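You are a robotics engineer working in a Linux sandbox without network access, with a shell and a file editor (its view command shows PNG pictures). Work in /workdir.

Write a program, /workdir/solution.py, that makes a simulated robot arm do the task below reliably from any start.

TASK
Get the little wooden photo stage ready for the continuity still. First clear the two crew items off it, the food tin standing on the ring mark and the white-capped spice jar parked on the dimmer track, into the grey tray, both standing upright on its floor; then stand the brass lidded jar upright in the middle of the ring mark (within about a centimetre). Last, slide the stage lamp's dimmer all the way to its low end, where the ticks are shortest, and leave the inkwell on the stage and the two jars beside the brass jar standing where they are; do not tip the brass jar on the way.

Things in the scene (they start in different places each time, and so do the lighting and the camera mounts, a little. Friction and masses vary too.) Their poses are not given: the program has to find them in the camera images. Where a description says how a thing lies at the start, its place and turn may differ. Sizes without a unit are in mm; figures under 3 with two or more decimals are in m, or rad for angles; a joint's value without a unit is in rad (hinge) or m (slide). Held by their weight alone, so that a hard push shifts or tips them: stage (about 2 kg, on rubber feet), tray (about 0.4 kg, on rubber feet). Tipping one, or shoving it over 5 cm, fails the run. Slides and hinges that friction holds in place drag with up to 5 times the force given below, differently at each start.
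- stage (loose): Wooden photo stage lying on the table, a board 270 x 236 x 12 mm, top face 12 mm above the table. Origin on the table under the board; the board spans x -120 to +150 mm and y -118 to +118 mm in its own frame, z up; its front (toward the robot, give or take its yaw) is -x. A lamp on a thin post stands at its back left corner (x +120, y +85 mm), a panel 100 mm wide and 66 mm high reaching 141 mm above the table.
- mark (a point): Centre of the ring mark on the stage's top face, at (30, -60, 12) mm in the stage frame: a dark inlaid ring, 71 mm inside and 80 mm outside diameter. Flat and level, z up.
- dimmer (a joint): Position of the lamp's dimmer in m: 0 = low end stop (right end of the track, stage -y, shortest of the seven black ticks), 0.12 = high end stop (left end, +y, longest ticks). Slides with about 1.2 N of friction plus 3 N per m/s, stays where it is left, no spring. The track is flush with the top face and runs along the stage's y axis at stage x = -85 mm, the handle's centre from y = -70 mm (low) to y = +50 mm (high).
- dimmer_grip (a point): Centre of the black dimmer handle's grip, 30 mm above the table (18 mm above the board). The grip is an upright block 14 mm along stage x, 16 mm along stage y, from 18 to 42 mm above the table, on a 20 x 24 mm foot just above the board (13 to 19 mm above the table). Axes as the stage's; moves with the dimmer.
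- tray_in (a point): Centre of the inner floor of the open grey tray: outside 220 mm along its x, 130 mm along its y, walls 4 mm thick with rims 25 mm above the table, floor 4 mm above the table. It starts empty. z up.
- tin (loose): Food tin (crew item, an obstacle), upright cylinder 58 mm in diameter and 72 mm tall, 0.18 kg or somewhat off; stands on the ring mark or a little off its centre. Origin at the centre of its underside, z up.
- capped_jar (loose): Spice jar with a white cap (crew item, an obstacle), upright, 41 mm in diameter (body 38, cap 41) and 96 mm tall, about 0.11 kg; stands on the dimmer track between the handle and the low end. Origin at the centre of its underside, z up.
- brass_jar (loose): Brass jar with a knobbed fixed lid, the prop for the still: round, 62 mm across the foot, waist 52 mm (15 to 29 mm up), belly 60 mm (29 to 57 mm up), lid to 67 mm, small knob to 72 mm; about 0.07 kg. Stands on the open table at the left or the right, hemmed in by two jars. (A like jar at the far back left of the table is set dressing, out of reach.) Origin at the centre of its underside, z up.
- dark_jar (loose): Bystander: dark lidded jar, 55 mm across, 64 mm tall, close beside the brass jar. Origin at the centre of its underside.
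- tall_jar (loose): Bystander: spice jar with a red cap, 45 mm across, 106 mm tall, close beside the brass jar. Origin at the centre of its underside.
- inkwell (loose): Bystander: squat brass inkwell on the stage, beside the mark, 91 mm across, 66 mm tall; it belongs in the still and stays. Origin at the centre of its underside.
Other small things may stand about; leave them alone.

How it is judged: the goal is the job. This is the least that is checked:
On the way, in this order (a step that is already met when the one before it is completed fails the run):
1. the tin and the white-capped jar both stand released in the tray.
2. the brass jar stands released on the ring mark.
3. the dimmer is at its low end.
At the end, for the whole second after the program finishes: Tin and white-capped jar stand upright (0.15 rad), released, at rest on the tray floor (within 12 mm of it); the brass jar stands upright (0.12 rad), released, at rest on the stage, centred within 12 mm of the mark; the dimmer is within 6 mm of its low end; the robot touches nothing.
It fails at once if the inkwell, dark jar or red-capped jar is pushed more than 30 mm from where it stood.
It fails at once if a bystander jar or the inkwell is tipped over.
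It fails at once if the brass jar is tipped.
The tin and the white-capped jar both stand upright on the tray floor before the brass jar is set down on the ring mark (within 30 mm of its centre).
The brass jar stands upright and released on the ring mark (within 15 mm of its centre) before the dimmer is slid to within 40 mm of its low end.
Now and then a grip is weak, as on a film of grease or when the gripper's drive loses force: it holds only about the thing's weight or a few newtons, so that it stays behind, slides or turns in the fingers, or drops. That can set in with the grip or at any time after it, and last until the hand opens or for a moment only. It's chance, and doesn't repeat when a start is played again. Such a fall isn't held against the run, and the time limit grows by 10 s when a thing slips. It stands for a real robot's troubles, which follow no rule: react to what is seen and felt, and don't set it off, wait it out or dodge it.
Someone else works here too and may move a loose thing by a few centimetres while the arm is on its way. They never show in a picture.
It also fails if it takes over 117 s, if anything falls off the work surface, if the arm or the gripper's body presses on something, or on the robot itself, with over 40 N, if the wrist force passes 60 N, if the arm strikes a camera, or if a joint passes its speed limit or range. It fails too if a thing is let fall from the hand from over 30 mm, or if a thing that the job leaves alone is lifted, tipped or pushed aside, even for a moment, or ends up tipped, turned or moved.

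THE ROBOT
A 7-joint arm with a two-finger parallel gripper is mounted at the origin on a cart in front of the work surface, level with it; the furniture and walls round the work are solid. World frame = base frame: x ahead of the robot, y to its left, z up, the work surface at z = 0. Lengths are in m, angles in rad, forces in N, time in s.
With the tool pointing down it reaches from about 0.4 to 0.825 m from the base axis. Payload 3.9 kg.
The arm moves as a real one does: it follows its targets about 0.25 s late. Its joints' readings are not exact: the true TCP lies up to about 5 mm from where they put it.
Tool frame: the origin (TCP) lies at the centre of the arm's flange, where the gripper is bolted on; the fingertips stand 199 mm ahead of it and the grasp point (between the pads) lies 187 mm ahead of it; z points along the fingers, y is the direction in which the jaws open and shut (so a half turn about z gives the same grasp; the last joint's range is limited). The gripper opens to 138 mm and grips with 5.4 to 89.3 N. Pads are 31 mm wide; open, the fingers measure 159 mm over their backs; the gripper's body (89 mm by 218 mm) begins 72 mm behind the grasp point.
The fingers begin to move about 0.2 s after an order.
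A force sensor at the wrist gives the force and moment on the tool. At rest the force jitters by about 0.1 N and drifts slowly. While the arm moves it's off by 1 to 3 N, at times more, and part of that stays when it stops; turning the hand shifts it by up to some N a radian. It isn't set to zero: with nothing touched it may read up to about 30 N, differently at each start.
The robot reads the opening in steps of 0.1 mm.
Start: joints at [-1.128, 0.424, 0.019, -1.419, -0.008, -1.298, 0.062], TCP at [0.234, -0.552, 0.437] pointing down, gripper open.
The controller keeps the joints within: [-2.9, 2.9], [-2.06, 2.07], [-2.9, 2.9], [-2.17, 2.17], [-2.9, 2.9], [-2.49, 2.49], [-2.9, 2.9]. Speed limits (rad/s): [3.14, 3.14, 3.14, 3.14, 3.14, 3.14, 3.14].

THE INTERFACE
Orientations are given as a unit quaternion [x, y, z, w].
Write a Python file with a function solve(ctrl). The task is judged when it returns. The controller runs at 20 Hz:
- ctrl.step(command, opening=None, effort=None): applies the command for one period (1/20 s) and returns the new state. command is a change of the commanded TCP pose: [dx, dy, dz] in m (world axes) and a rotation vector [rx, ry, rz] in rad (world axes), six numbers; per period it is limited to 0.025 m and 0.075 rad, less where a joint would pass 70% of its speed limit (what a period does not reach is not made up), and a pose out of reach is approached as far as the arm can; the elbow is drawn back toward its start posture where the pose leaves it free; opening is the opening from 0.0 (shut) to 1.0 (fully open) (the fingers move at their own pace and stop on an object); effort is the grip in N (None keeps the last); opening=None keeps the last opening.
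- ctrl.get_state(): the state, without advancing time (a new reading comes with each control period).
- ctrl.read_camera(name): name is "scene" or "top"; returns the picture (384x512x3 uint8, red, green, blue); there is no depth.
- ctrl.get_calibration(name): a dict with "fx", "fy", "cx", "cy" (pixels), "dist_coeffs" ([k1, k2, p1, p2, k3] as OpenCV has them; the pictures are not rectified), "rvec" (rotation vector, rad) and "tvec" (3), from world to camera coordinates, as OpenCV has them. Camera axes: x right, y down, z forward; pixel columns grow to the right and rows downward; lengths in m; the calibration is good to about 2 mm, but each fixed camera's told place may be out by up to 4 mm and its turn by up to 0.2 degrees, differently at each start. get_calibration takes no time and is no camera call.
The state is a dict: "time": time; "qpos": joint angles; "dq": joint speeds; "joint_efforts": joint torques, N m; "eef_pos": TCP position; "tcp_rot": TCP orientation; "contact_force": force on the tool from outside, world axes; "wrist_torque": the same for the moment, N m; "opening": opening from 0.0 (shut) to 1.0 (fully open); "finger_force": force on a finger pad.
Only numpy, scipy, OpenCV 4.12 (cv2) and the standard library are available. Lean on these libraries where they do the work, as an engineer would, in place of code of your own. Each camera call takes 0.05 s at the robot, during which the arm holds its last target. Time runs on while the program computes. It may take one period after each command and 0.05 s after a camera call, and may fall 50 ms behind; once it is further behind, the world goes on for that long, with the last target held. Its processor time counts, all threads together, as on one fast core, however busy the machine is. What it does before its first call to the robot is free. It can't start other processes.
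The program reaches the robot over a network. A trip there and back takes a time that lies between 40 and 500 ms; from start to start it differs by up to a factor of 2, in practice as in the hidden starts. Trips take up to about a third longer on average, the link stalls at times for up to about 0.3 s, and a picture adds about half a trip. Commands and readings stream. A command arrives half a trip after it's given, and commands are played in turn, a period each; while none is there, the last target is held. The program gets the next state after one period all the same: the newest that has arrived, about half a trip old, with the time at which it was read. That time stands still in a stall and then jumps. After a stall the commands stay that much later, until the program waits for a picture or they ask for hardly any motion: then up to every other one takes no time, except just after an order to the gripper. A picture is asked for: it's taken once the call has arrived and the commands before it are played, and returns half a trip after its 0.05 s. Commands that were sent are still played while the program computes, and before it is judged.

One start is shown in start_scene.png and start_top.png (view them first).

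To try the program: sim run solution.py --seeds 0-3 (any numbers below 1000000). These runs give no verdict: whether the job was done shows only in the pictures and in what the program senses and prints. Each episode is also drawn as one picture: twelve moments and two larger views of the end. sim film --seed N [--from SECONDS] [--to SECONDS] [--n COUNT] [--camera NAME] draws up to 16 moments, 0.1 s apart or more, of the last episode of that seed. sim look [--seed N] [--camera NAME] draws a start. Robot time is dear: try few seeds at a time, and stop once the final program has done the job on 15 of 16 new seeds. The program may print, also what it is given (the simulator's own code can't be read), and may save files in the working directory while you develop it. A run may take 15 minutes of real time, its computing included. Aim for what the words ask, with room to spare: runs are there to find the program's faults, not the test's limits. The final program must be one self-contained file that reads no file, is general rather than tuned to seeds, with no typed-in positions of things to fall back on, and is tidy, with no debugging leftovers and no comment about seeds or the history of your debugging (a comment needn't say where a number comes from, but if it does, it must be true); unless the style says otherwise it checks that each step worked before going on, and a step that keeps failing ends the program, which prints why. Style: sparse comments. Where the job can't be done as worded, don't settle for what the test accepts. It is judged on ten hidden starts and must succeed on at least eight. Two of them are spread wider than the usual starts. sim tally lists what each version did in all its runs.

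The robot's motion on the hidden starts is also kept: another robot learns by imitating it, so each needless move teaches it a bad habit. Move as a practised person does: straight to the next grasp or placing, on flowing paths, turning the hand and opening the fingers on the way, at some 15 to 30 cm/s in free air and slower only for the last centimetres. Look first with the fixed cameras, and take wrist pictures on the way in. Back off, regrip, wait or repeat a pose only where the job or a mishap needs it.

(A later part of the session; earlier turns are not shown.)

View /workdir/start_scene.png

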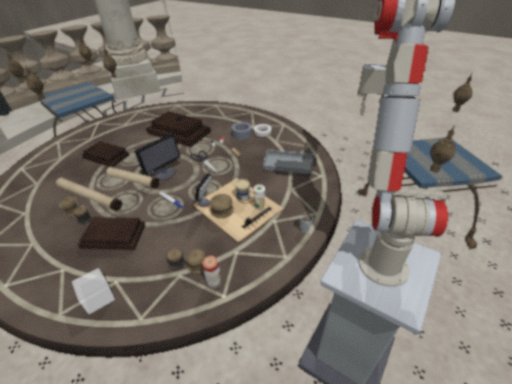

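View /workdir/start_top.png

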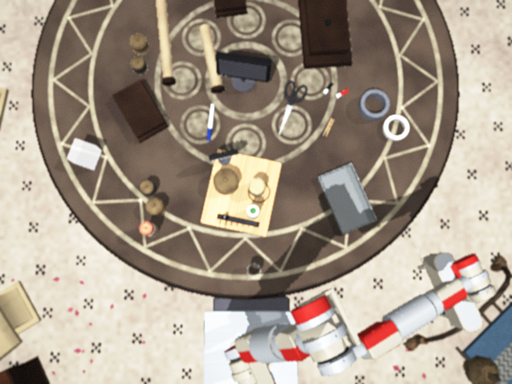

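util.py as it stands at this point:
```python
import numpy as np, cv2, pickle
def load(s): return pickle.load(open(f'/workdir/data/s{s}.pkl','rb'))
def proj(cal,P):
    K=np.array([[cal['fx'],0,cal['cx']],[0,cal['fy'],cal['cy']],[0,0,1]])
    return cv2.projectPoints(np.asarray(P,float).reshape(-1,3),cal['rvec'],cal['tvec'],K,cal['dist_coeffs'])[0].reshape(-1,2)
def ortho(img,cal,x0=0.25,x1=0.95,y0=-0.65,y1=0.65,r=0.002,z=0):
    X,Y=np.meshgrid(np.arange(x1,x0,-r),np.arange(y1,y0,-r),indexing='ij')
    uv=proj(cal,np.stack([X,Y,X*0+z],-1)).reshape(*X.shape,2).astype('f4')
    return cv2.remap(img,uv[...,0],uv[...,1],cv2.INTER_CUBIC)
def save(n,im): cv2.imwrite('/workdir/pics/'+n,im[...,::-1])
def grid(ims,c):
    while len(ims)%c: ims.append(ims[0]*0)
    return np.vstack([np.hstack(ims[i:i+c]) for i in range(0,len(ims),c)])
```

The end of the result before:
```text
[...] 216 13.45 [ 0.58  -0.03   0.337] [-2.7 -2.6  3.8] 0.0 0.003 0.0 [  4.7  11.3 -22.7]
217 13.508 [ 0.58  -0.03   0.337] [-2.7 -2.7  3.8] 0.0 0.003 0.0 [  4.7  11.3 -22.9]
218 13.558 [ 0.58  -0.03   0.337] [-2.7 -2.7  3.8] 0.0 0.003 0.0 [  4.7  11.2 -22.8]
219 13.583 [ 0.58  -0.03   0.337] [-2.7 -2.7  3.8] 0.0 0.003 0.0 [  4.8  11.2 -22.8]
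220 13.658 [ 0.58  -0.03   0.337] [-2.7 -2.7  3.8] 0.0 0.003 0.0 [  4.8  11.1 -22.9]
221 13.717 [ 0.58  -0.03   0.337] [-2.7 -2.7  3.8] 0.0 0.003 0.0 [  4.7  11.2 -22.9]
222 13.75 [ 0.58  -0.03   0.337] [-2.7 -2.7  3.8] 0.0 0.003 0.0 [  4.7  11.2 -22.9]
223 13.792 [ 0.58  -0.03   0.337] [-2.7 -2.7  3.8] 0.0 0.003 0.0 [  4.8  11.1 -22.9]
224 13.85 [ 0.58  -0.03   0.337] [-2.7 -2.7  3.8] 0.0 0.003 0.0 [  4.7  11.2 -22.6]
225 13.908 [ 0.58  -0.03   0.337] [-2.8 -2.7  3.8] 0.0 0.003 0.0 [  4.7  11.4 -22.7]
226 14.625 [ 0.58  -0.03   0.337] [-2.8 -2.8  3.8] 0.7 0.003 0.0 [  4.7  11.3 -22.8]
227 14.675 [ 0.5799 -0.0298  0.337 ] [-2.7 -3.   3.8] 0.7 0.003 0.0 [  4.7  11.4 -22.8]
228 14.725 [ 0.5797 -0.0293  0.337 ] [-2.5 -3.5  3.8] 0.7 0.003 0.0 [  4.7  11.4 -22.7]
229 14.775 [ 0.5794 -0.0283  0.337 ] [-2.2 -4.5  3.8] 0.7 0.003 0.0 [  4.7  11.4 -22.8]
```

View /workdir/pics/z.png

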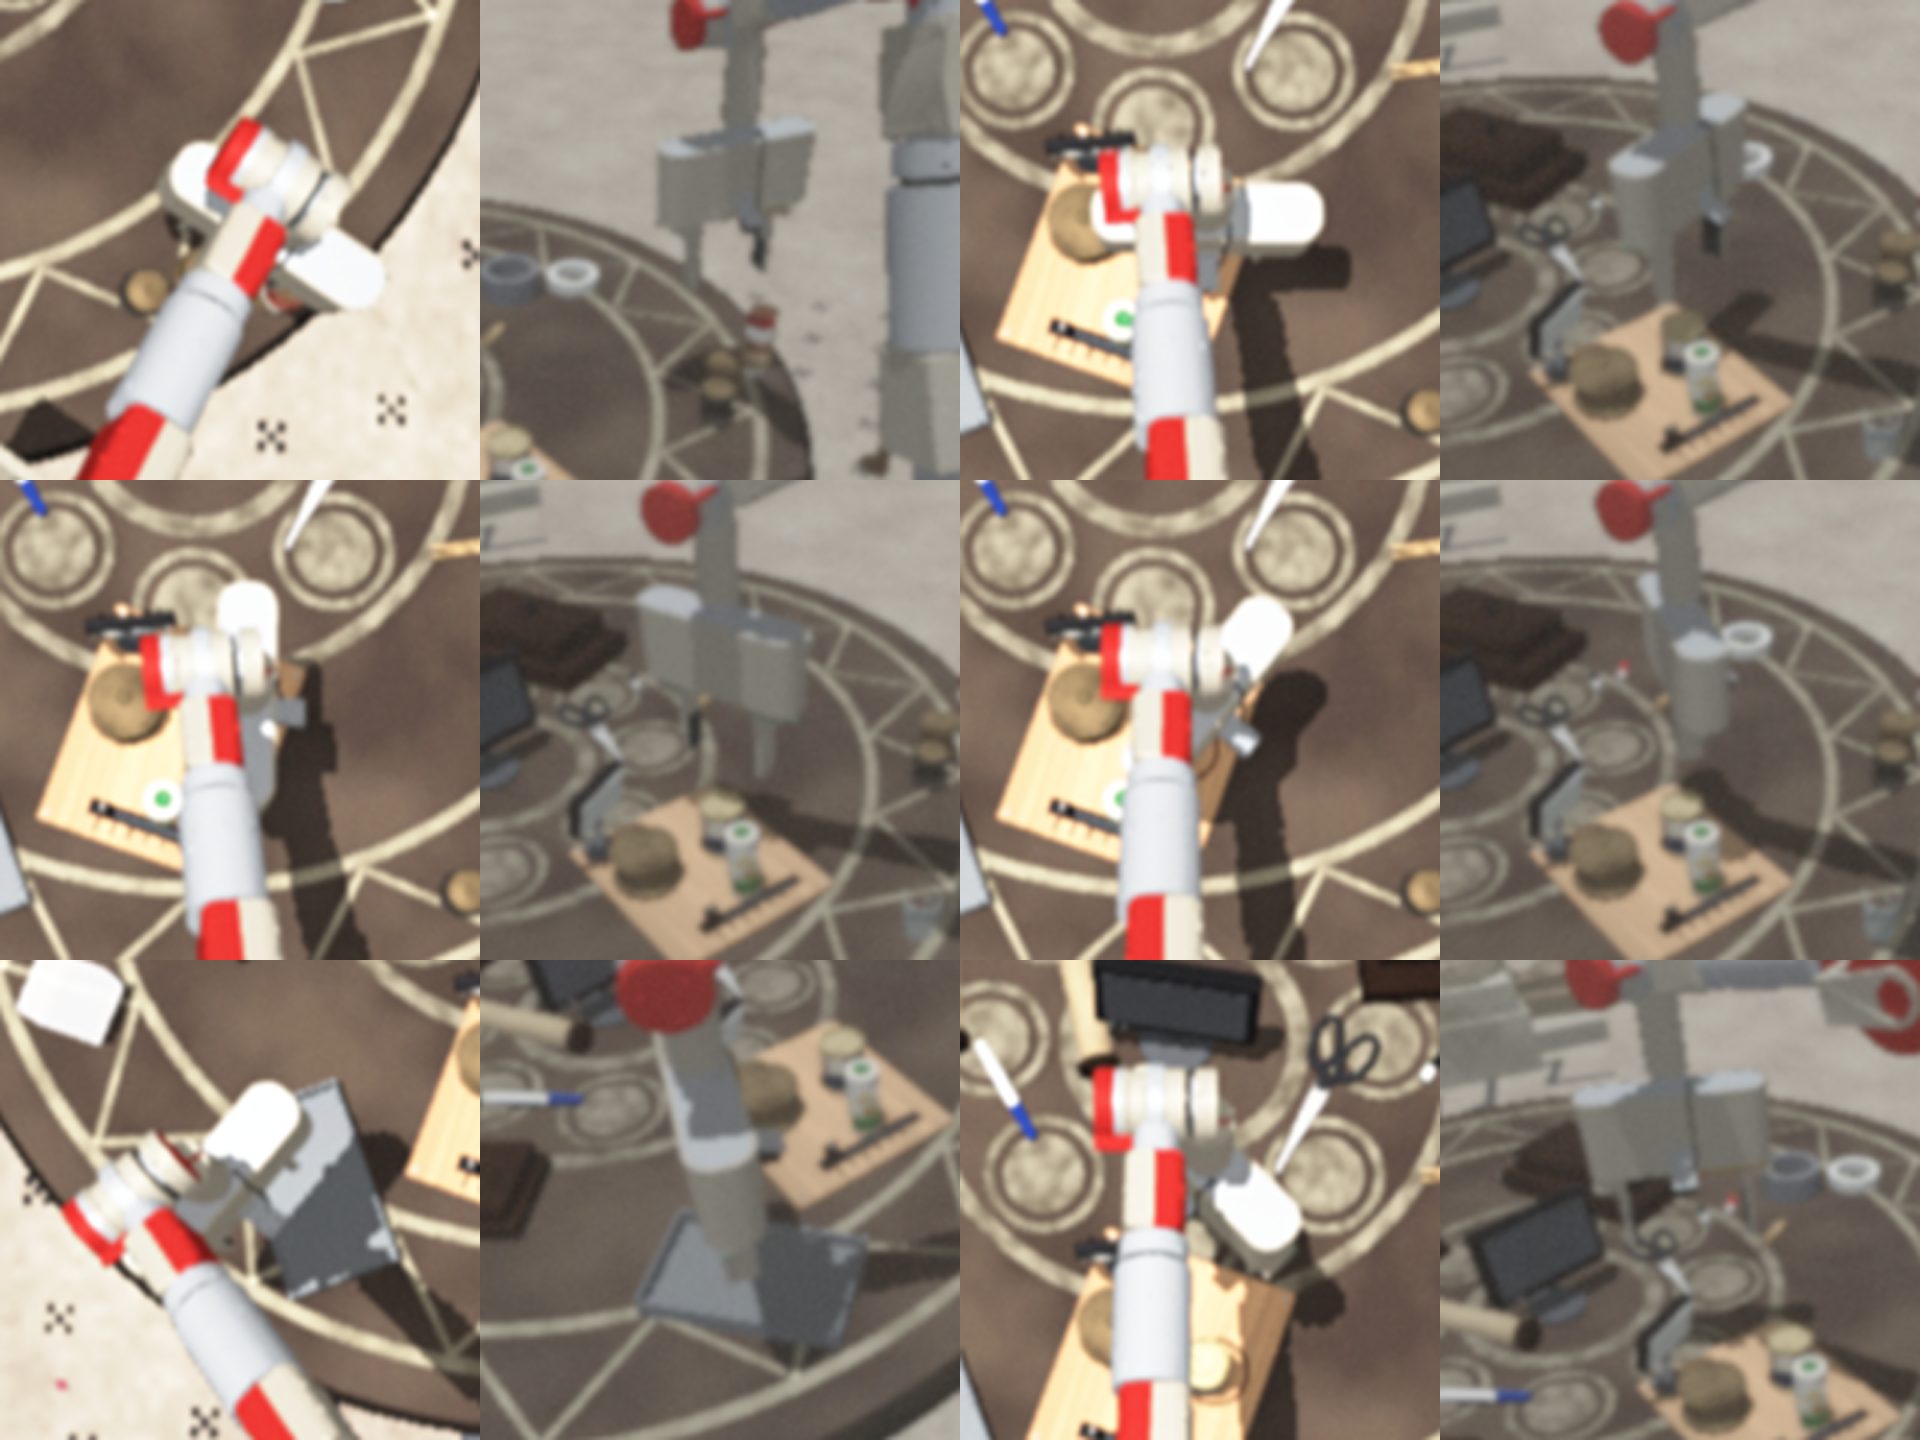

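```bash
cd /workdir; python3 - <<'E'
from util import *
from scipy.spatial.transform import Rotation as R
from scipy.optimize import least_squares
d=pickle.load(open('data/probe.pkl','rb'))
print(d['shots'][0]['state'])
for p,op,s in d['log'][:8]: print(s['time'],s['eef_pos'],s['tcp_rot'])
Q=np.array([s['qpos'] for _,_,s in d['log']]);P=np.array([s['eef_pos'] for _,_,s in d['log']])
def fk(q,a,sg):
    T=np.eye(3);p=np.zeros(3)
    for i,ax in enumerate('zyzyzyz'):
        p=p+T@a[i]; T=T@R.from_euler(ax,q[i]*sg[i]).as_matrix()
    return p,T
import itertools
for s4,s6 in itertools.product((1,-1),(1,-1)):
    sg=[1,1,1,s4,1,s6,1]
    def mk(x): return np.array([[0,0,0],[0,0,x[0]],[0,x[4],0],[x[6],0,x[1]],[x[7],0,0],[0,x[5],x[2]],[x[8],0,x[3]]])
    r=least_squares(lambda x:np.concatenate([fk(q,mk(x),sg)[0]-p for q,p in zip(Q[::8],P[::8])]),[.3,.4,.4,.1,0,0,0,0,0])
    print(sg,r.x.round(4),r.cost)
E
```

View /workdir/pics/film_23_0.png

```text
{'time': 0.5333, 'qpos': array([-1.12845375,  0.4242643 ,  0.02595481, -1.42802816, -0.00338674,
       -1.29475878,  0.06552673]), 'dq': array([ 0.00063816,  0.00104151,  0.00051488, -0.00220488,  0.00352075,
        0.00031152, -0.00111356]), 'joint_efforts': array([-7.58545747e-01, -4.22057408e+01, -1.56544366e+00,  1.21630099e+01,
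       -9.83054064e-01, -1.25928850e-01,  3.29669883e-02]), 'eef_pos': array([ 0.23681724, -0.54973188,  0.43349012]), 'tcp_rot': array([ 8.33878472e-01, -5.51929170e-01, -4.67941150e-04, -4.54603970e-03]), 'contact_force': array([  6.90137488,  13.42058595, -23.07328933]), 'wrist_torque': array([ 0.42421842, -0.00973579,  0.10548629]), 'finger_force': 0.0, 'opening': 1.0000436109899693}
0.6 [ 0.23686427 -0.54972634  0.43347841] [ 8.33895076e-01 -5.51903898e-01 -4.47007501e-04 -4.57045966e-03]
0.6583 [ 0.23682405 -0.54973371  0.43348665] [ 8.33881974e-01 -5.51923880e-01 -4.68262619e-04 -4.54580972e-03]
0.7 [ 0.23683678 -0.54973697  0.43347857] [ 8.33886352e-01 -5.51917248e-01 -4.62732607e-04 -4.54858469e-03]
0.7167 [ 0.23684359 -0.54973     0.43348685] [ 8.33890866e-01 -5.51910374e-01 -4.58187012e-04 -4.55548078e-03]
0.8 [ 0.23683133 -0.54973473  0.43347709] [ 8.33884918e-01 -5.51919359e-01 -4.64887703e-04 -4.55516236e-03]
0.8417 [ 0.23682169 -0.54973793  0.43348046] [ 8.33878222e-01 -5.51929501e-01 -4.68653316e-04 -4.55148678e-03]
0.8917 [ 0.23686335 -0.5497231   0.43347986] [ 8.33898599e-01 -5.51898603e-01 -4.56892245e-04 -4.56608414e-03]
0.9333 [ 0.23684139 -0.54972888  0.43348859] [ 8.33888785e-01 -5.51913514e-01 -4.53890063e-04 -4.55643792e-03]
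[1, 1, 1, 1, 1, 1, 1] [-0.2604  1.2893  0.3411  0.2417  0.0376 -0.0753  0.373  -0.1006 -0.3572] 0.002262682649804356
[1, 1, 1, 1, 1, -1, 1] [ 0.1801  0.5917  0.4292  0.0702  0.0102 -0.043   0.8404 -0.2596  0.0639] 0.002091656538051197
[1, 1, 1, -1, 1, 1, 1] [ 0.0966  0.4845  0.4501 -0.0098  0.0535 -0.087  -0.021  -0.0121 -0.0164] 0.00010899567648239275
[1, 1, 1, -1, 1, -1, 1] [ 0.2233  0.4915  0.4143  0.1376  0.0552 -0.0883 -0.0234 -0.0062 -0.0154] 9.541977068795176e-05
```

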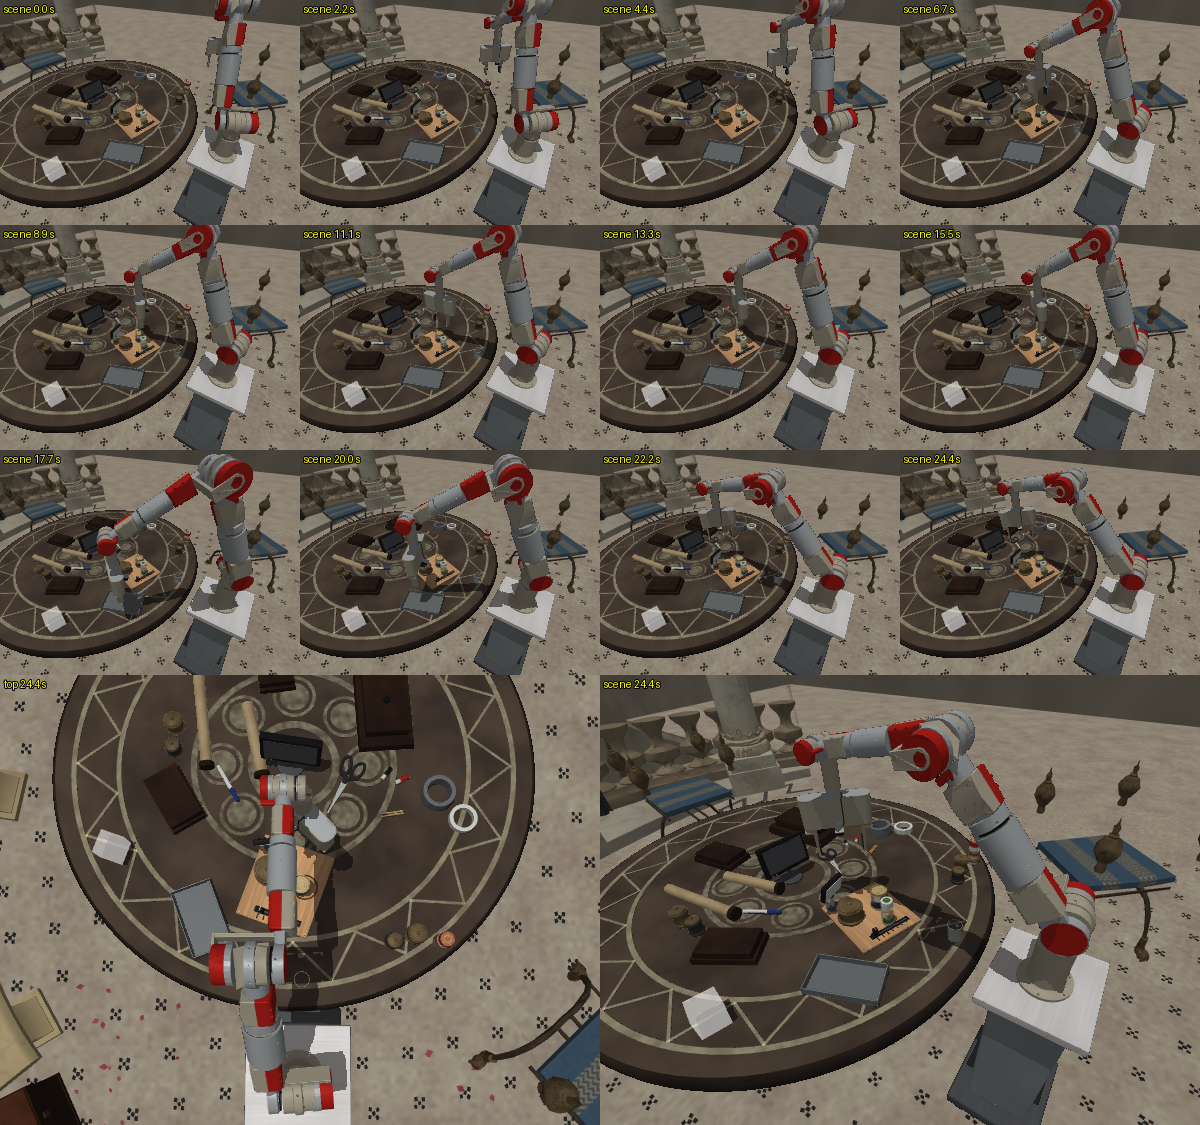

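```bash
cd /workdir; cat > vis.py <<'E'
import numpy as np, cv2
from scipy.spatial.transform import Rotation

ZOOM=2
def unit(a): return np.stack([np.cos(a),np.sin(a)],-1)
class Camera:
    def __init__(self,cal):
        k=np.array([[cal['fx'],0,cal['cx']],[0,cal['fy'],cal['cy']],[0,0,1]])
        self.k=np.array([[ZOOM,0,(ZOOM-1)/2],[0,ZOOM,(ZOOM-1)/2],[0,0,1]])@k
        self.maps=cv2.initUndistortRectifyMap(k,np.asarray(cal['dist_coeffs']),None,self.k,(512*ZOOM,384*ZOOM),cv2.CV_16SC2)
        self.rot=cv2.Rodrigues(np.asarray(cal['rvec'],float))[0]
        self.pos=-self.rot.T@np.ravel(cal['tvec'])
    def project(self,pts):
        pts=np.asarray(pts,np.float32)
        m=self.k@np.c_[self.rot,-self.rot@self.pos]
        return cv2.perspectiveTransform(pts.reshape(1,-1,3),m).reshape(pts.shape[:-1]+(2,))
class View:
    def __init__(self,cam,pic):
        self.cam=cam
        self.rgb=cv2.remap(pic,*cam.maps,cv2.INTER_CUBIC)
        self.log=np.log(cv2.GaussianBlur(self.rgb.astype(np.float32),(0,0),1.2)+20)
        gx,gy=(cv2.Sobel(self.log,cv2.CV_32F,*d,scale=1/8) for d in((1,0),(0,1)))
        ones=np.ones((1,3),np.float32)
        xx,yy,xy=(cv2.transform(a,ones) for a in(gx*gx,gy*gy,gx*gy))
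        norm=(xx+yy+.02**2)**-.75
        self.edges=cv2.merge([(xx-yy)*norm,2*xy*norm])
    def sample(self,img,pts):
        return cv2.remap(img,self.cam.project(pts),None,cv2.INTER_LINEAR)
    def outline(self,shape,poses):
        ends=self.cam.project(place(shape.reshape(-1,3),poses)).reshape(len(poses),-1,2,2)
        t=ends[:,:,1]-ends[:,:,0]
        e=cv2.remap(self.edges,ends.mean(2),None,cv2.INTER_LINEAR)
        return ((e[...,0]*(t[...,1]**2-t[...,0]**2)-2*e[...,1]*t[...,0]*t[...,1])/((t*t).sum(-1)+1e-9)).mean(1)
def place(pts,poses):
    poses=np.asarray(poses,np.float32); pts=np.asarray(pts,np.float32)
    c,s=np.cos(poses[:,2:3]),np.sin(poses[:,2:3])
    x=poses[:,0:1]+c*pts[:,0]-s*pts[:,1]
    return np.stack([x,poses[:,1:2]+s*pts[:,0]+c*pts[:,1],np.broadcast_to(pts[:,2],x.shape)],-1)
def line(a,b,step=.012):
    p=np.linspace(a,b,int(np.linalg.norm(np.subtract(b,a))/step)+2); return np.stack([p[:-1],p[1:]],1)
def circle(r,z,c=(0,0),n=28):
    p=np.c_[c+r*unit(np.linspace(0,2*np.pi,n+1)),np.full(n+1,z)]; return np.stack([p[:-1],p[1:]],1)
def rect(x0,x1,y0,y1,z):
    c=[(x0,y0,z),(x1,y0,z),(x1,y1,z),(x0,y1,z)]
    return np.concatenate([line(c[i-1],c[i]) for i in range(4)])
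def grid(c,span,step):
    ax=[a+np.arange(-round(s/d),round(s/d)+1)*d for a,s,d in zip(c,span,step)]
    return np.stack(np.meshgrid(*ax,indexing='ij'),-1).reshape(-1,3)
def search(f,c,span,step):
    step=np.array(step); 
    for _ in range(3):
        g=grid(c,span,step); v=f(g); c=g[v.argmax()]; span=step*(np.array(span)>0); step=step/3
    return c,v.max()
E
cat > t1.py <<'E'
from vis import *
import util,time
ST=np.concatenate([rect(-.12,.15,-.118,.118,.012),line((-.092,-.08,.012),(-.092,.06,.012)),line((-.078,-.08,.012),(-.078,.06,.012))])
ims=[];acc={'top':[],'scene':[]}
for s in range(20):
    d=util.load(s); V={n:View(Camera(d[n+'_cal']),d[n][0]) for n in('top','scene')}
    t=time.time(); v=V['top']
    g=grid((.62,0,0),(.3,.4,0),(.004,.004,1)); g[:,2]=.012
    im=v.sample(v.log,g.reshape(151,201,3)); m=((im[...,0]-im[...,2]>.22)&(im[...,0]>5.3)).astype('f4')
    b=cv2.blur(m,(63,59),borderType=0); c=g[b.argmax()].copy(); c[0]-=.015;c[2]=0
    p,sc=search(lambda g:v.outline(ST,g),c,(.03,.03,.7),(.005,.005,.05))
    q,sq=search(lambda g:V['scene'].outline(ST,g),p,(.015,.015,.03),(.003,.003,.015))
    print(s,p.round(4),sc.round(3),((q-p)*1e3).round(1),sq.round(3),round(time.time()-t,2))
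    np.save(f'data/st{s}.npy',[p,q])
    for n,pp in(('top',p),('scene',q)):
        G=grid((0.015,0,0),(.16,.15,0),(.0005,.0005,1)); G[:,2]=.012
        acc[n].append(V[n].sample(V[n].rgb,place(G,[pp])[0].reshape(641,601,3))[::-1,::-1])
util.save('z.png',np.hstack([np.median(acc[n],0).astype('u1') for n in acc]))
E
python3 t1.py
```

View /workdir/pics/z.png

```text
0 [ 0.5692  0.0484 -0.3389] 0.386 [-9.7  1.7  3.3] 0.293 0.08
1 [0.4943 0.1228 0.3167] 0.409 [2.7 1.3 0. ] 0.308 0.08
2 [ 0.655   0.0619 -0.2889] 0.395 [-8.   9.3  0. ] 0.258 0.07
3 [ 0.6337 -0.0844  0.0667] 0.403 [  4.3   4.3 -10. ] 0.288 0.08
4 [ 0.5369 -0.028  -0.2944] 0.418 [6. 0. 0.] 0.274 0.08
5 [ 0.7127 -0.0067 -0.1167] 0.176 [-10.7   5.7  -3.3] 0.161 0.08
6 [ 0.6452  0.096  -0.0833] 0.388 [  3.7   3.3 -15. ] 0.286 0.07
7 [ 0.5539 -0.0012 -0.1889] 0.406 [-7.7  3.7  6.7] 0.265 0.08
8 [0.5736 0.0978 0.2   ] 0.397 [6.3 2.7 8.3] 0.269 0.08
9 [0.6616 0.0217 0.1944] 0.425 [-8.7  4.7  1.7] 0.311 0.08
10 [ 0.6683 -0.0367 -0.2444] 0.352 [-0.7  0.3 -8.3] 0.228 0.08
11 [ 0.5866 -0.1077 -0.3333] 0.442 [4.  5.7 5. ] 0.264 0.08
12 [ 0.55    0.1199 -0.2278] 0.337 [ 1.  -4.  -3.3] 0.297 0.08
13 [ 0.5634 -0.0207 -0.1722] 0.328 [-3.3  1.  15. ] 0.265 0.08
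14 [ 0.5709 -0.1178  0.2556] 0.393 [2.3 3.  3.3] 0.252 0.08
15 [ 0.5951 -0.0037 -0.3222] 0.386 [-3.3 -0.7  5. ] 0.295 0.08
16 [ 0.5778  0.052  -0.1056] 0.407 [ 0.3 11.   0. ] 0.307 0.08
17 [ 0.5841  0.0497 -0.0944] 0.363 [6.7 4.7 1.7] 0.262 0.08
18 [ 0.5282 -0.0099 -0.3   ] 0.367 [-3.3 -2.7 -6.7] 0.239 0.08
19 [ 0.6198  0.0337 -0.3111] 0.393 [-4.3 -3.  13.3] 0.306 0.08
```

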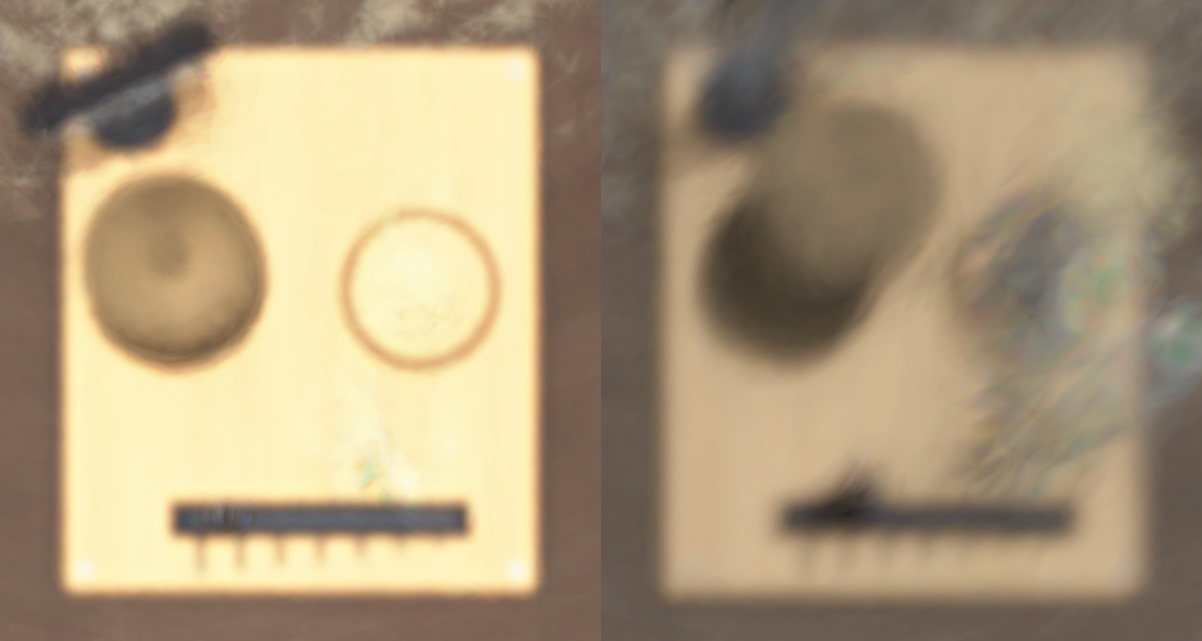

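```bash
cd /workdir; cat > t2.py <<'E'
from vis import *
import util,time
ims=[]
for s in (0,8,11,14,17,2):
    d=util.load(s); row=[]
    for n in('top','scene'):
        v=View(Camera(d[n+'_cal']),d[n][0])
        G=grid((0.56,0,0),(.25,.6,0),(.002,.002,1)); G[:,2]=.06
        L=v.sample(v.log,G.reshape(251,601,3))[::-1,::-1]
        a=L[...,0]-L[...,2]; b=2*L[...,1]-L[...,0]-L[...,2]
        row.append(np.vstack([cv2.applyColorMap(np.clip((a+.2)*255/.8,0,255).astype('u1'),cv2.COLORMAP_TURBO)[...,::-1]]))
        row.append(cv2.applyColorMap(np.clip((b+.15)*255/.4,0,255).astype('u1'),cv2.COLORMAP_TURBO)[...,::-1])
    ims+=row
util.save('z.png',cv2.resize(util.grid(ims,4),None,fx=.8,fy=.8,interpolation=cv2.INTER_AREA))
E
python3 t2.py
```

View /workdir/pics/z.png

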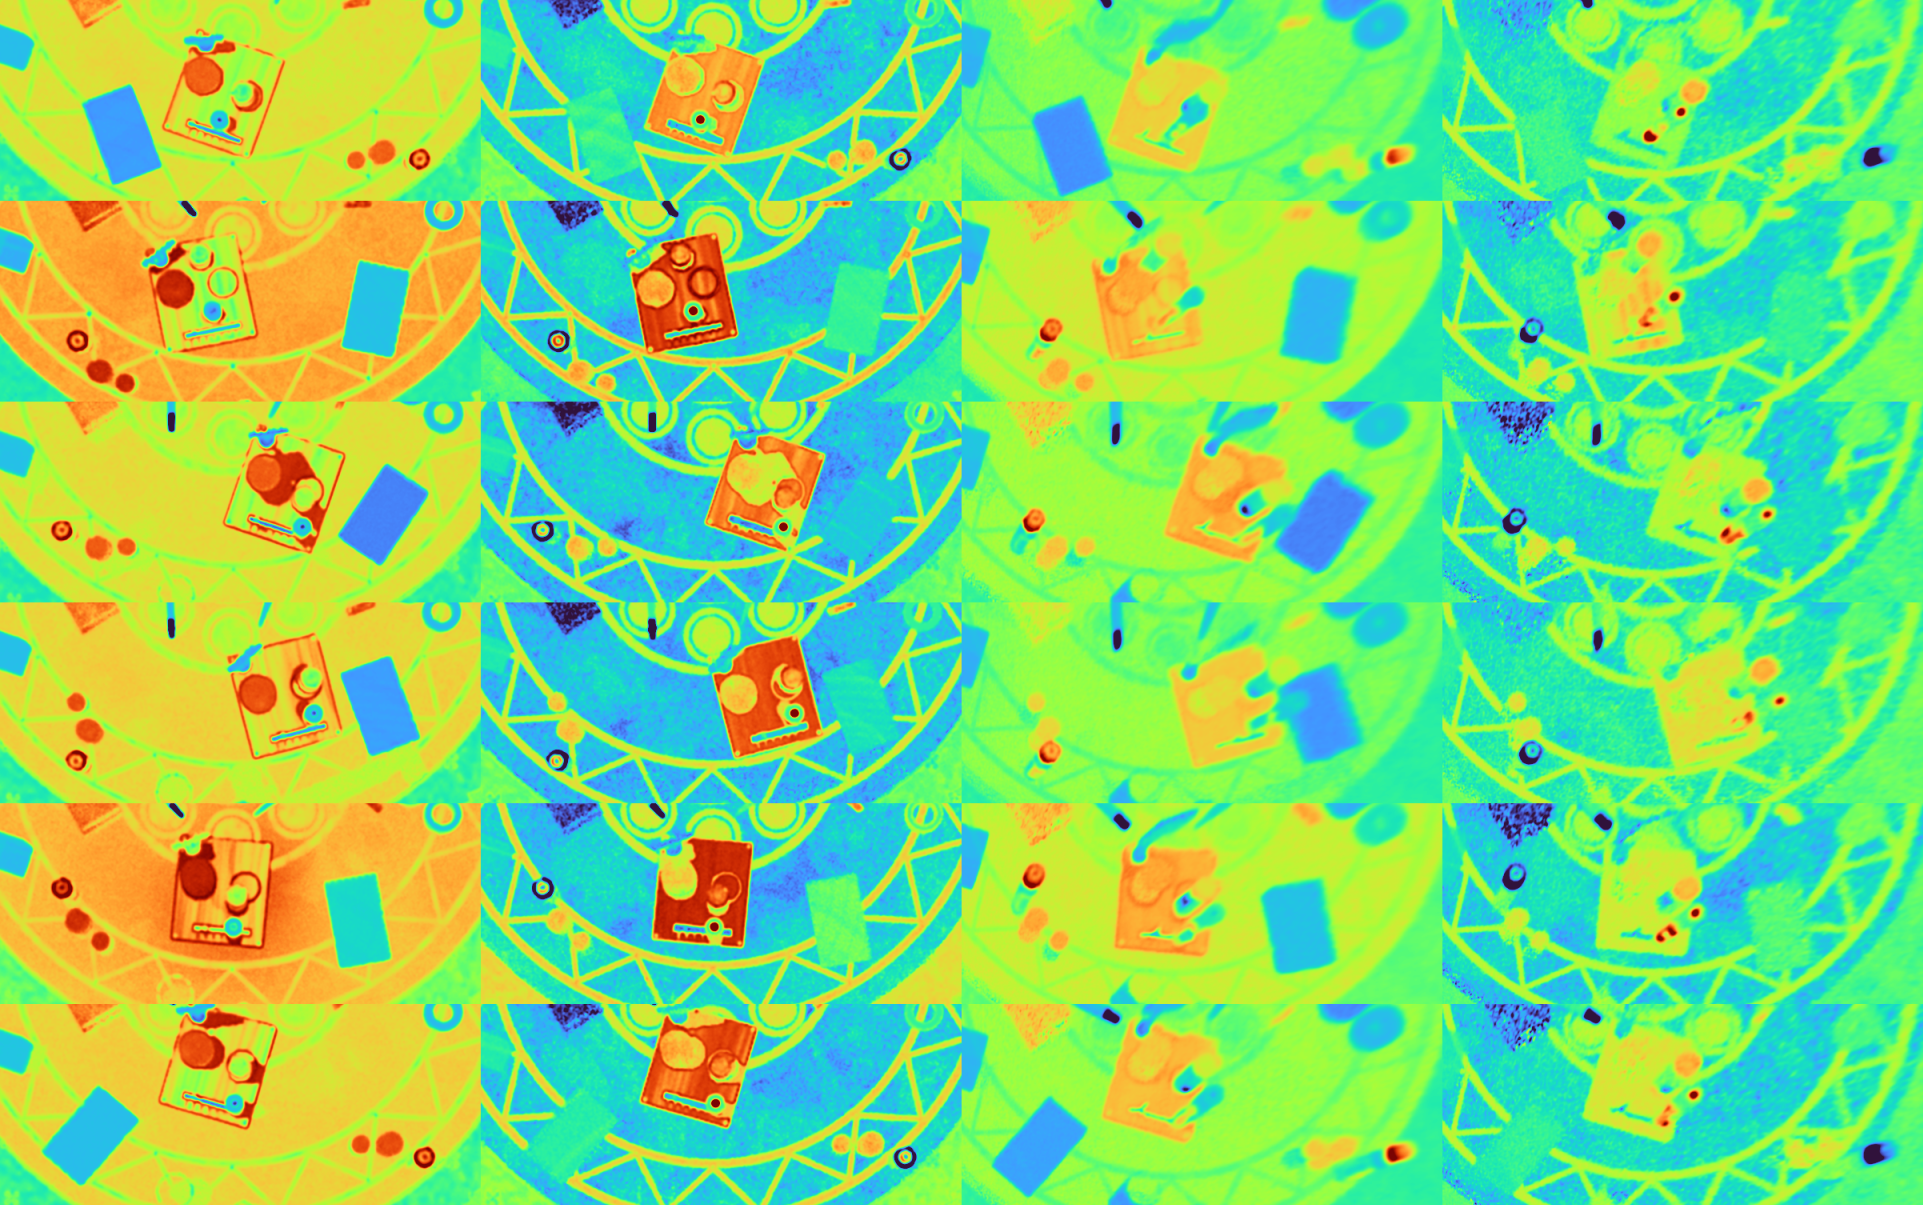

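```bash
cd /workdir; cat > t3.py <<'E'
from vis import *
import util,time,pickle
def disc(r,z): return np.array([(0,0,z)]+[(*(k*r*unit(a)),z) for k,n in((.5,5),(.85,10)) for a in np.arange(n)*6.283/n])
def feats(v):
    f=cv2.transform(v.log,np.array([[1/3,1/3,1/3],[1,0,-1],[-1,2,-1]]))
    G=grid((.6,0,0),(.2,.45,0),(.01,.01,1)); m=np.median(v.sample(f,G[None])[0],0); v.f=f-m; return m
def ev(v,f,pts,g): return v.sample(f,place(pts,g)).mean(1)
acc={};res={}
for s in range(20):
    d=util.load(s); V={n:View(Camera(d[n+'_cal']),d[n][0]) for n in('top','scene')}
    v,w=V['top'],V['scene']; m=[feats(v),feats(w)]
    p=np.load(f'data/st{s}.npy')[0]
    p,sc=search(lambda g:v.outline(rect(-.12,.15,-.118,.118,.012),g),p,(.05,.05,.1),(.005,.005,.05))
    q,sq=search(lambda g:w.outline(rect(-.12,.15,-.118,.118,.012),g),p,(.015,.015,.03),(.003,.003,.015))
    w.cam.pos[:2]-=(q-p)[:2]
    S=(.004,.004,1);o={}
    o['cap'],_=search(lambda g:ev(v,v.f[...,2].copy(),disc(.006,.108),g)+v.outline(circle(.0205,.108),g),p,(.15,.15,0),S)
    o['tin'],_=search(lambda g:2*ev(w,np.clip(w.f[...,2],0,.17),disc(.025,.084),g)+v.outline(circle(.029,.084),g)+w.outline(circle(.029,.084),g),place([[.04,-.05,0]],[p])[0,0]*[1,1,0],(.08,.06,0),S)
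    o['red'],_=search(lambda g:ev(v,v.f[...,1].copy(),disc(.022,.106),g)+v.outline(circle(.0225,.106),g)+ev(w,w.f[...,1].copy(),disc(.022,.106),g),(.5,0,0),(.2,.62,0),S)
    cue=np.minimum(np.clip(v.f[...,1],-1,.15),v.f[...,2])
    o['brass'],_=search(lambda g:3*ev(v,cue,disc(.03,.06),g)+v.outline(circle(.03,.06),g),o['red'],(.11,.11,0),S)
    o['dark'],_=search(lambda g:3*ev(v,cue,disc(.022,.06),g)+v.outline(circle(.024,.06),g)-(np.linalg.norm(g-o['brass'],axis=1)<.05),o['brass'],(.1,.1,0),S)
    o['ink'],_=search(lambda g:v.outline(circle(.044,.06),g),place([[.038,.062,0]],[p])[0,0]*[1,1,0],(.03,.03,0),S)
    loc=lambda a:(np.array([[np.cos(p[2]),np.sin(p[2])],[-np.sin(p[2]),np.cos(p[2])]])@(a-p)[:2]*1e3).round()
    print(s,np.round(m,2).ravel(),loc(o['cap']),loc(o['tin']),loc(o['ink']),o['brass'][:2].round(3),[round(np.linalg.norm(o[k]-o['brass'])*1e3) for k in('red','dark')])
    res[s]=dict(o,stage=p)
    for k,c in o.items():
        z=dict(cap=.108,tin=.084,red=.106,brass=.064,dark=.06,ink=.07)[k]
        for n,u in V.items():
            a=np.arctan2(*(c[:2]-u.cam.pos[:2])[::-1])
            G=grid((-.03,0,0),(.08,.05,0),(.001,.001,1)); G[:,2]=z
            P=place(G,[[c[0],c[1],a]])[0].reshape(161,101,3)
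            acc.setdefault((k,n),[]).append((u.sample(u.rgb,P)[::-1,::-1],u.sample(u.f,P)[::-1,::-1]))
pickle.dump(res,open('data/res.pkl','wb'))
ims=[]
for n in('top','scene'):
  for k in o:
    A=acc[k,n]; ims.append(cv2.resize(np.median([a[0] for a in A],0).astype('u1'),None,fx=3,fy=3))
    F=np.array([a[1] for a in A])
    for nm,sl in(('ctr',np.s_[:,48:53,48:53]),('lid',np.s_[:,42:58,62:66]),('side',np.s_[:,90:110,42:58])):
        x=F[sl].reshape(-1,3); print(k,n,nm,np.median(x,0).round(2),x.std(0).round(2))
util.save('z.png',util.grid(ims,6))
E
python3 t3.py
```

View /workdir/pics/z.png

```text
0 [ 4.86  0.27 -0.01  4.73  0.17  0.  ] [-61. -19.] [ 25. -50.] [33. 58.] [ 0.43  -0.361] [79, 75]
1 [ 4.8   0.32 -0.01  4.74  0.22  0.01] [-63. -64.] [ 35. -66.] [35. 62.] [ 0.42  -0.372] [81, 77]
2 [ 4.82  0.29 -0.02  4.66  0.19 -0.01] [-81. -75.] [ 14. -62.] [29. 55.] [ 0.463 -0.378] [82, 77]
3 [ 4.83  0.26 -0.04  4.69  0.18 -0.  ] [-44. -63.] [ 31. -55.] [33. 61.] [ 0.425 -0.322] [83, 76]
4 [ 4.87  0.29 -0.01  4.77  0.2   0.  ] [-46. -20.] [ 72. -49.] [28. 60.] [ 0.466 -0.272] [78, 75]
5 [ 4.84  0.33 -0.03  4.78  0.22 -0.01] [-70. -56.] [ 22. -38.] [24. 62.] [0.559 0.394] [81, 77]
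6 [ 4.85  0.26 -0.03  4.8   0.19 -0.02] [-62. -61.] [ 25. -41.] [28. 58.] [0.463 0.336] [81, 79]
7 [ 4.8   0.28 -0.02  4.76  0.19  0.01] [-64. -56.] [ 11. -51.] [31. 60.] [ 0.516 -0.346] [80, 73]
8 [ 4.87  0.35 -0.02  4.79  0.24  0.  ] [-50. -21.] [101. -17.] [29. 60.] [0.384 0.353] [85, 72]
9 [ 4.86  0.29 -0.02  4.78  0.19 -0.02] [-53. -39.] [ 42. -56.] [21. 61.] [0.435 0.404] [80, 73]
10 [ 4.86  0.29 -0.05  4.77  0.2  -0.  ] [-72. -37.] [ 10. -75.] [32. 59.] [ 0.54  -0.378] [80, 76]
11 [ 4.83  0.27 -0.03  4.6   0.19 -0.01] [-75. -73.] [ -0. -55.] [27. 60.] [0.446 0.36 ] [83, 75]
12 [ 4.88  0.27 -0.02  4.66  0.18  0.01] [-55. -28.] [ 15. -64.] [29. 60.] [ 0.506 -0.398] [78, 74]
13 [ 4.9   0.26 -0.02  4.68  0.17 -0.01] [-81. -42.] [ 93. -51.] [27. 59.] [ 0.438 -0.268] [87, 74]
14 [ 4.86  0.29 -0.03  4.74  0.18  0.01] [-59. -48.] [ 31. -66.] [31. 68.] [0.494 0.383] [86, 72]
15 [ 4.9   0.3  -0.01  4.75  0.19 -0.02] [-70. -30.] [ 25. -51.] [32. 59.] [0.444 0.492] [84, 79]
16 [ 4.83  0.29 -0.01  4.72  0.2  -0.  ] [-47. -21.] [ 41. -72.] [29. 57.] [ 0.526 -0.447] [80, 74]
17 [ 4.81  0.35 -0.02  4.77  0.24  0.  ] [-85. -41.] [ -4. -43.] [31. 57.] [0.516 0.408] [78, 78]
18 [ 4.89  0.29 -0.02  4.8   0.2  -0.01] [-74. -71.] [ 47. -48.] [32. 58.] [0.558 0.415] [80, 74]
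19 [ 4.87  0.29 -0.03  4.63  0.19  0.  ] [-66. -37.] [ 16. -54.] [31. 60.] [0.53  0.352] [80, 77]
cap top ctr [ 0.26 -0.43  1.02] [0.04 0.07 0.09]
cap top lid [ 0.75 -0.28  0.04] [0.03 0.03 0.02]
cap top side [0.43 0.   0.15] [0.35 0.15 0.1 ]
tin top ctr [ 0.72 -0.18  0.12] [0.03 0.04 0.03]
tin top lid [ 0.71 -0.15  0.14] [0.02 0.04 0.03]
tin top side [0.61 0.05 0.19] [0.17 0.13 0.05]
red top ctr [ 0.49  0.2  -0.  ] [0.03 0.03 0.04]
red top lid [0.55 0.13 0.07] [0.04 0.06 0.07]
red top side [-0.1  -0.03  0.02] [0.3  0.05 0.05]
brass top ctr [0.12 0.17 0.14] [0.04 0.01 0.01]
brass top lid [0.23 0.17 0.14] [0.05 0.01 0.01]
brass top side [-0.09  0.    0.03] [0.31 0.08 0.07]
dark top ctr [0.13 0.17 0.14] [0.05 0.01 0.01]
dark top lid [0.19 0.17 0.14] [0.05 0.01 0.01]
dark top side [-0.05 -0.    0.01] [0.27 0.05 0.06]
ink top ctr [0.18 0.17 0.14] [0.07 0.01 0.01]
ink top lid [0.33 0.17 0.14] [0.07 0.01 0.01]
ink top side [0.39 0.16 0.15] [0.3  0.1  0.05]
cap scene ctr [ 0.38 -0.18  0.32] [0.05 0.03 0.06]
cap scene lid [ 0.58 -0.15  0.06] [0.03 0.03 0.03]
cap scene side [ 0.27 -0.04  0.07] [0.11 0.09 0.04]
tin scene ctr [0.55 0.04 0.12] [0.03 0.01 0.01]
tin scene lid [0.52 0.05 0.12] [0.03 0.01 0.01]
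tin scene side [ 0.18 -0.12  0.03] [0.26 0.05 0.02]
red scene ctr [ 0.43  0.19 -0.05] [0.03 0.02 0.02]
red scene lid [ 0.41  0.17 -0.06] [0.05 0.04 0.04]
red scene side [ 0.14 -0.05 -0.02] [0.18 0.14 0.14]
brass scene ctr [0.09 0.12 0.09] [0.07 0.02 0.04]
brass scene lid [0.14 0.12 0.08] [0.07 0.02 0.03]
brass scene side [-0.31  0.09  0.06] [0.15 0.08 0.11]
dark scene ctr [0.08 0.12 0.09] [0.02 0.01 0.02]
dark scene lid [0.09 0.11 0.08] [0.05 0.02 0.02]
dark scene side [-0.53 -0.07  0.01] [0.15 0.04 0.03]
ink scene ctr [0.11 0.12 0.09] [0.02 0.01 0.01]
ink scene lid [0.14 0.12 0.09] [0.03 0.01 0.01]
ink scene side [-0.16  0.11  0.08] [0.14 0.02 0.02]
```

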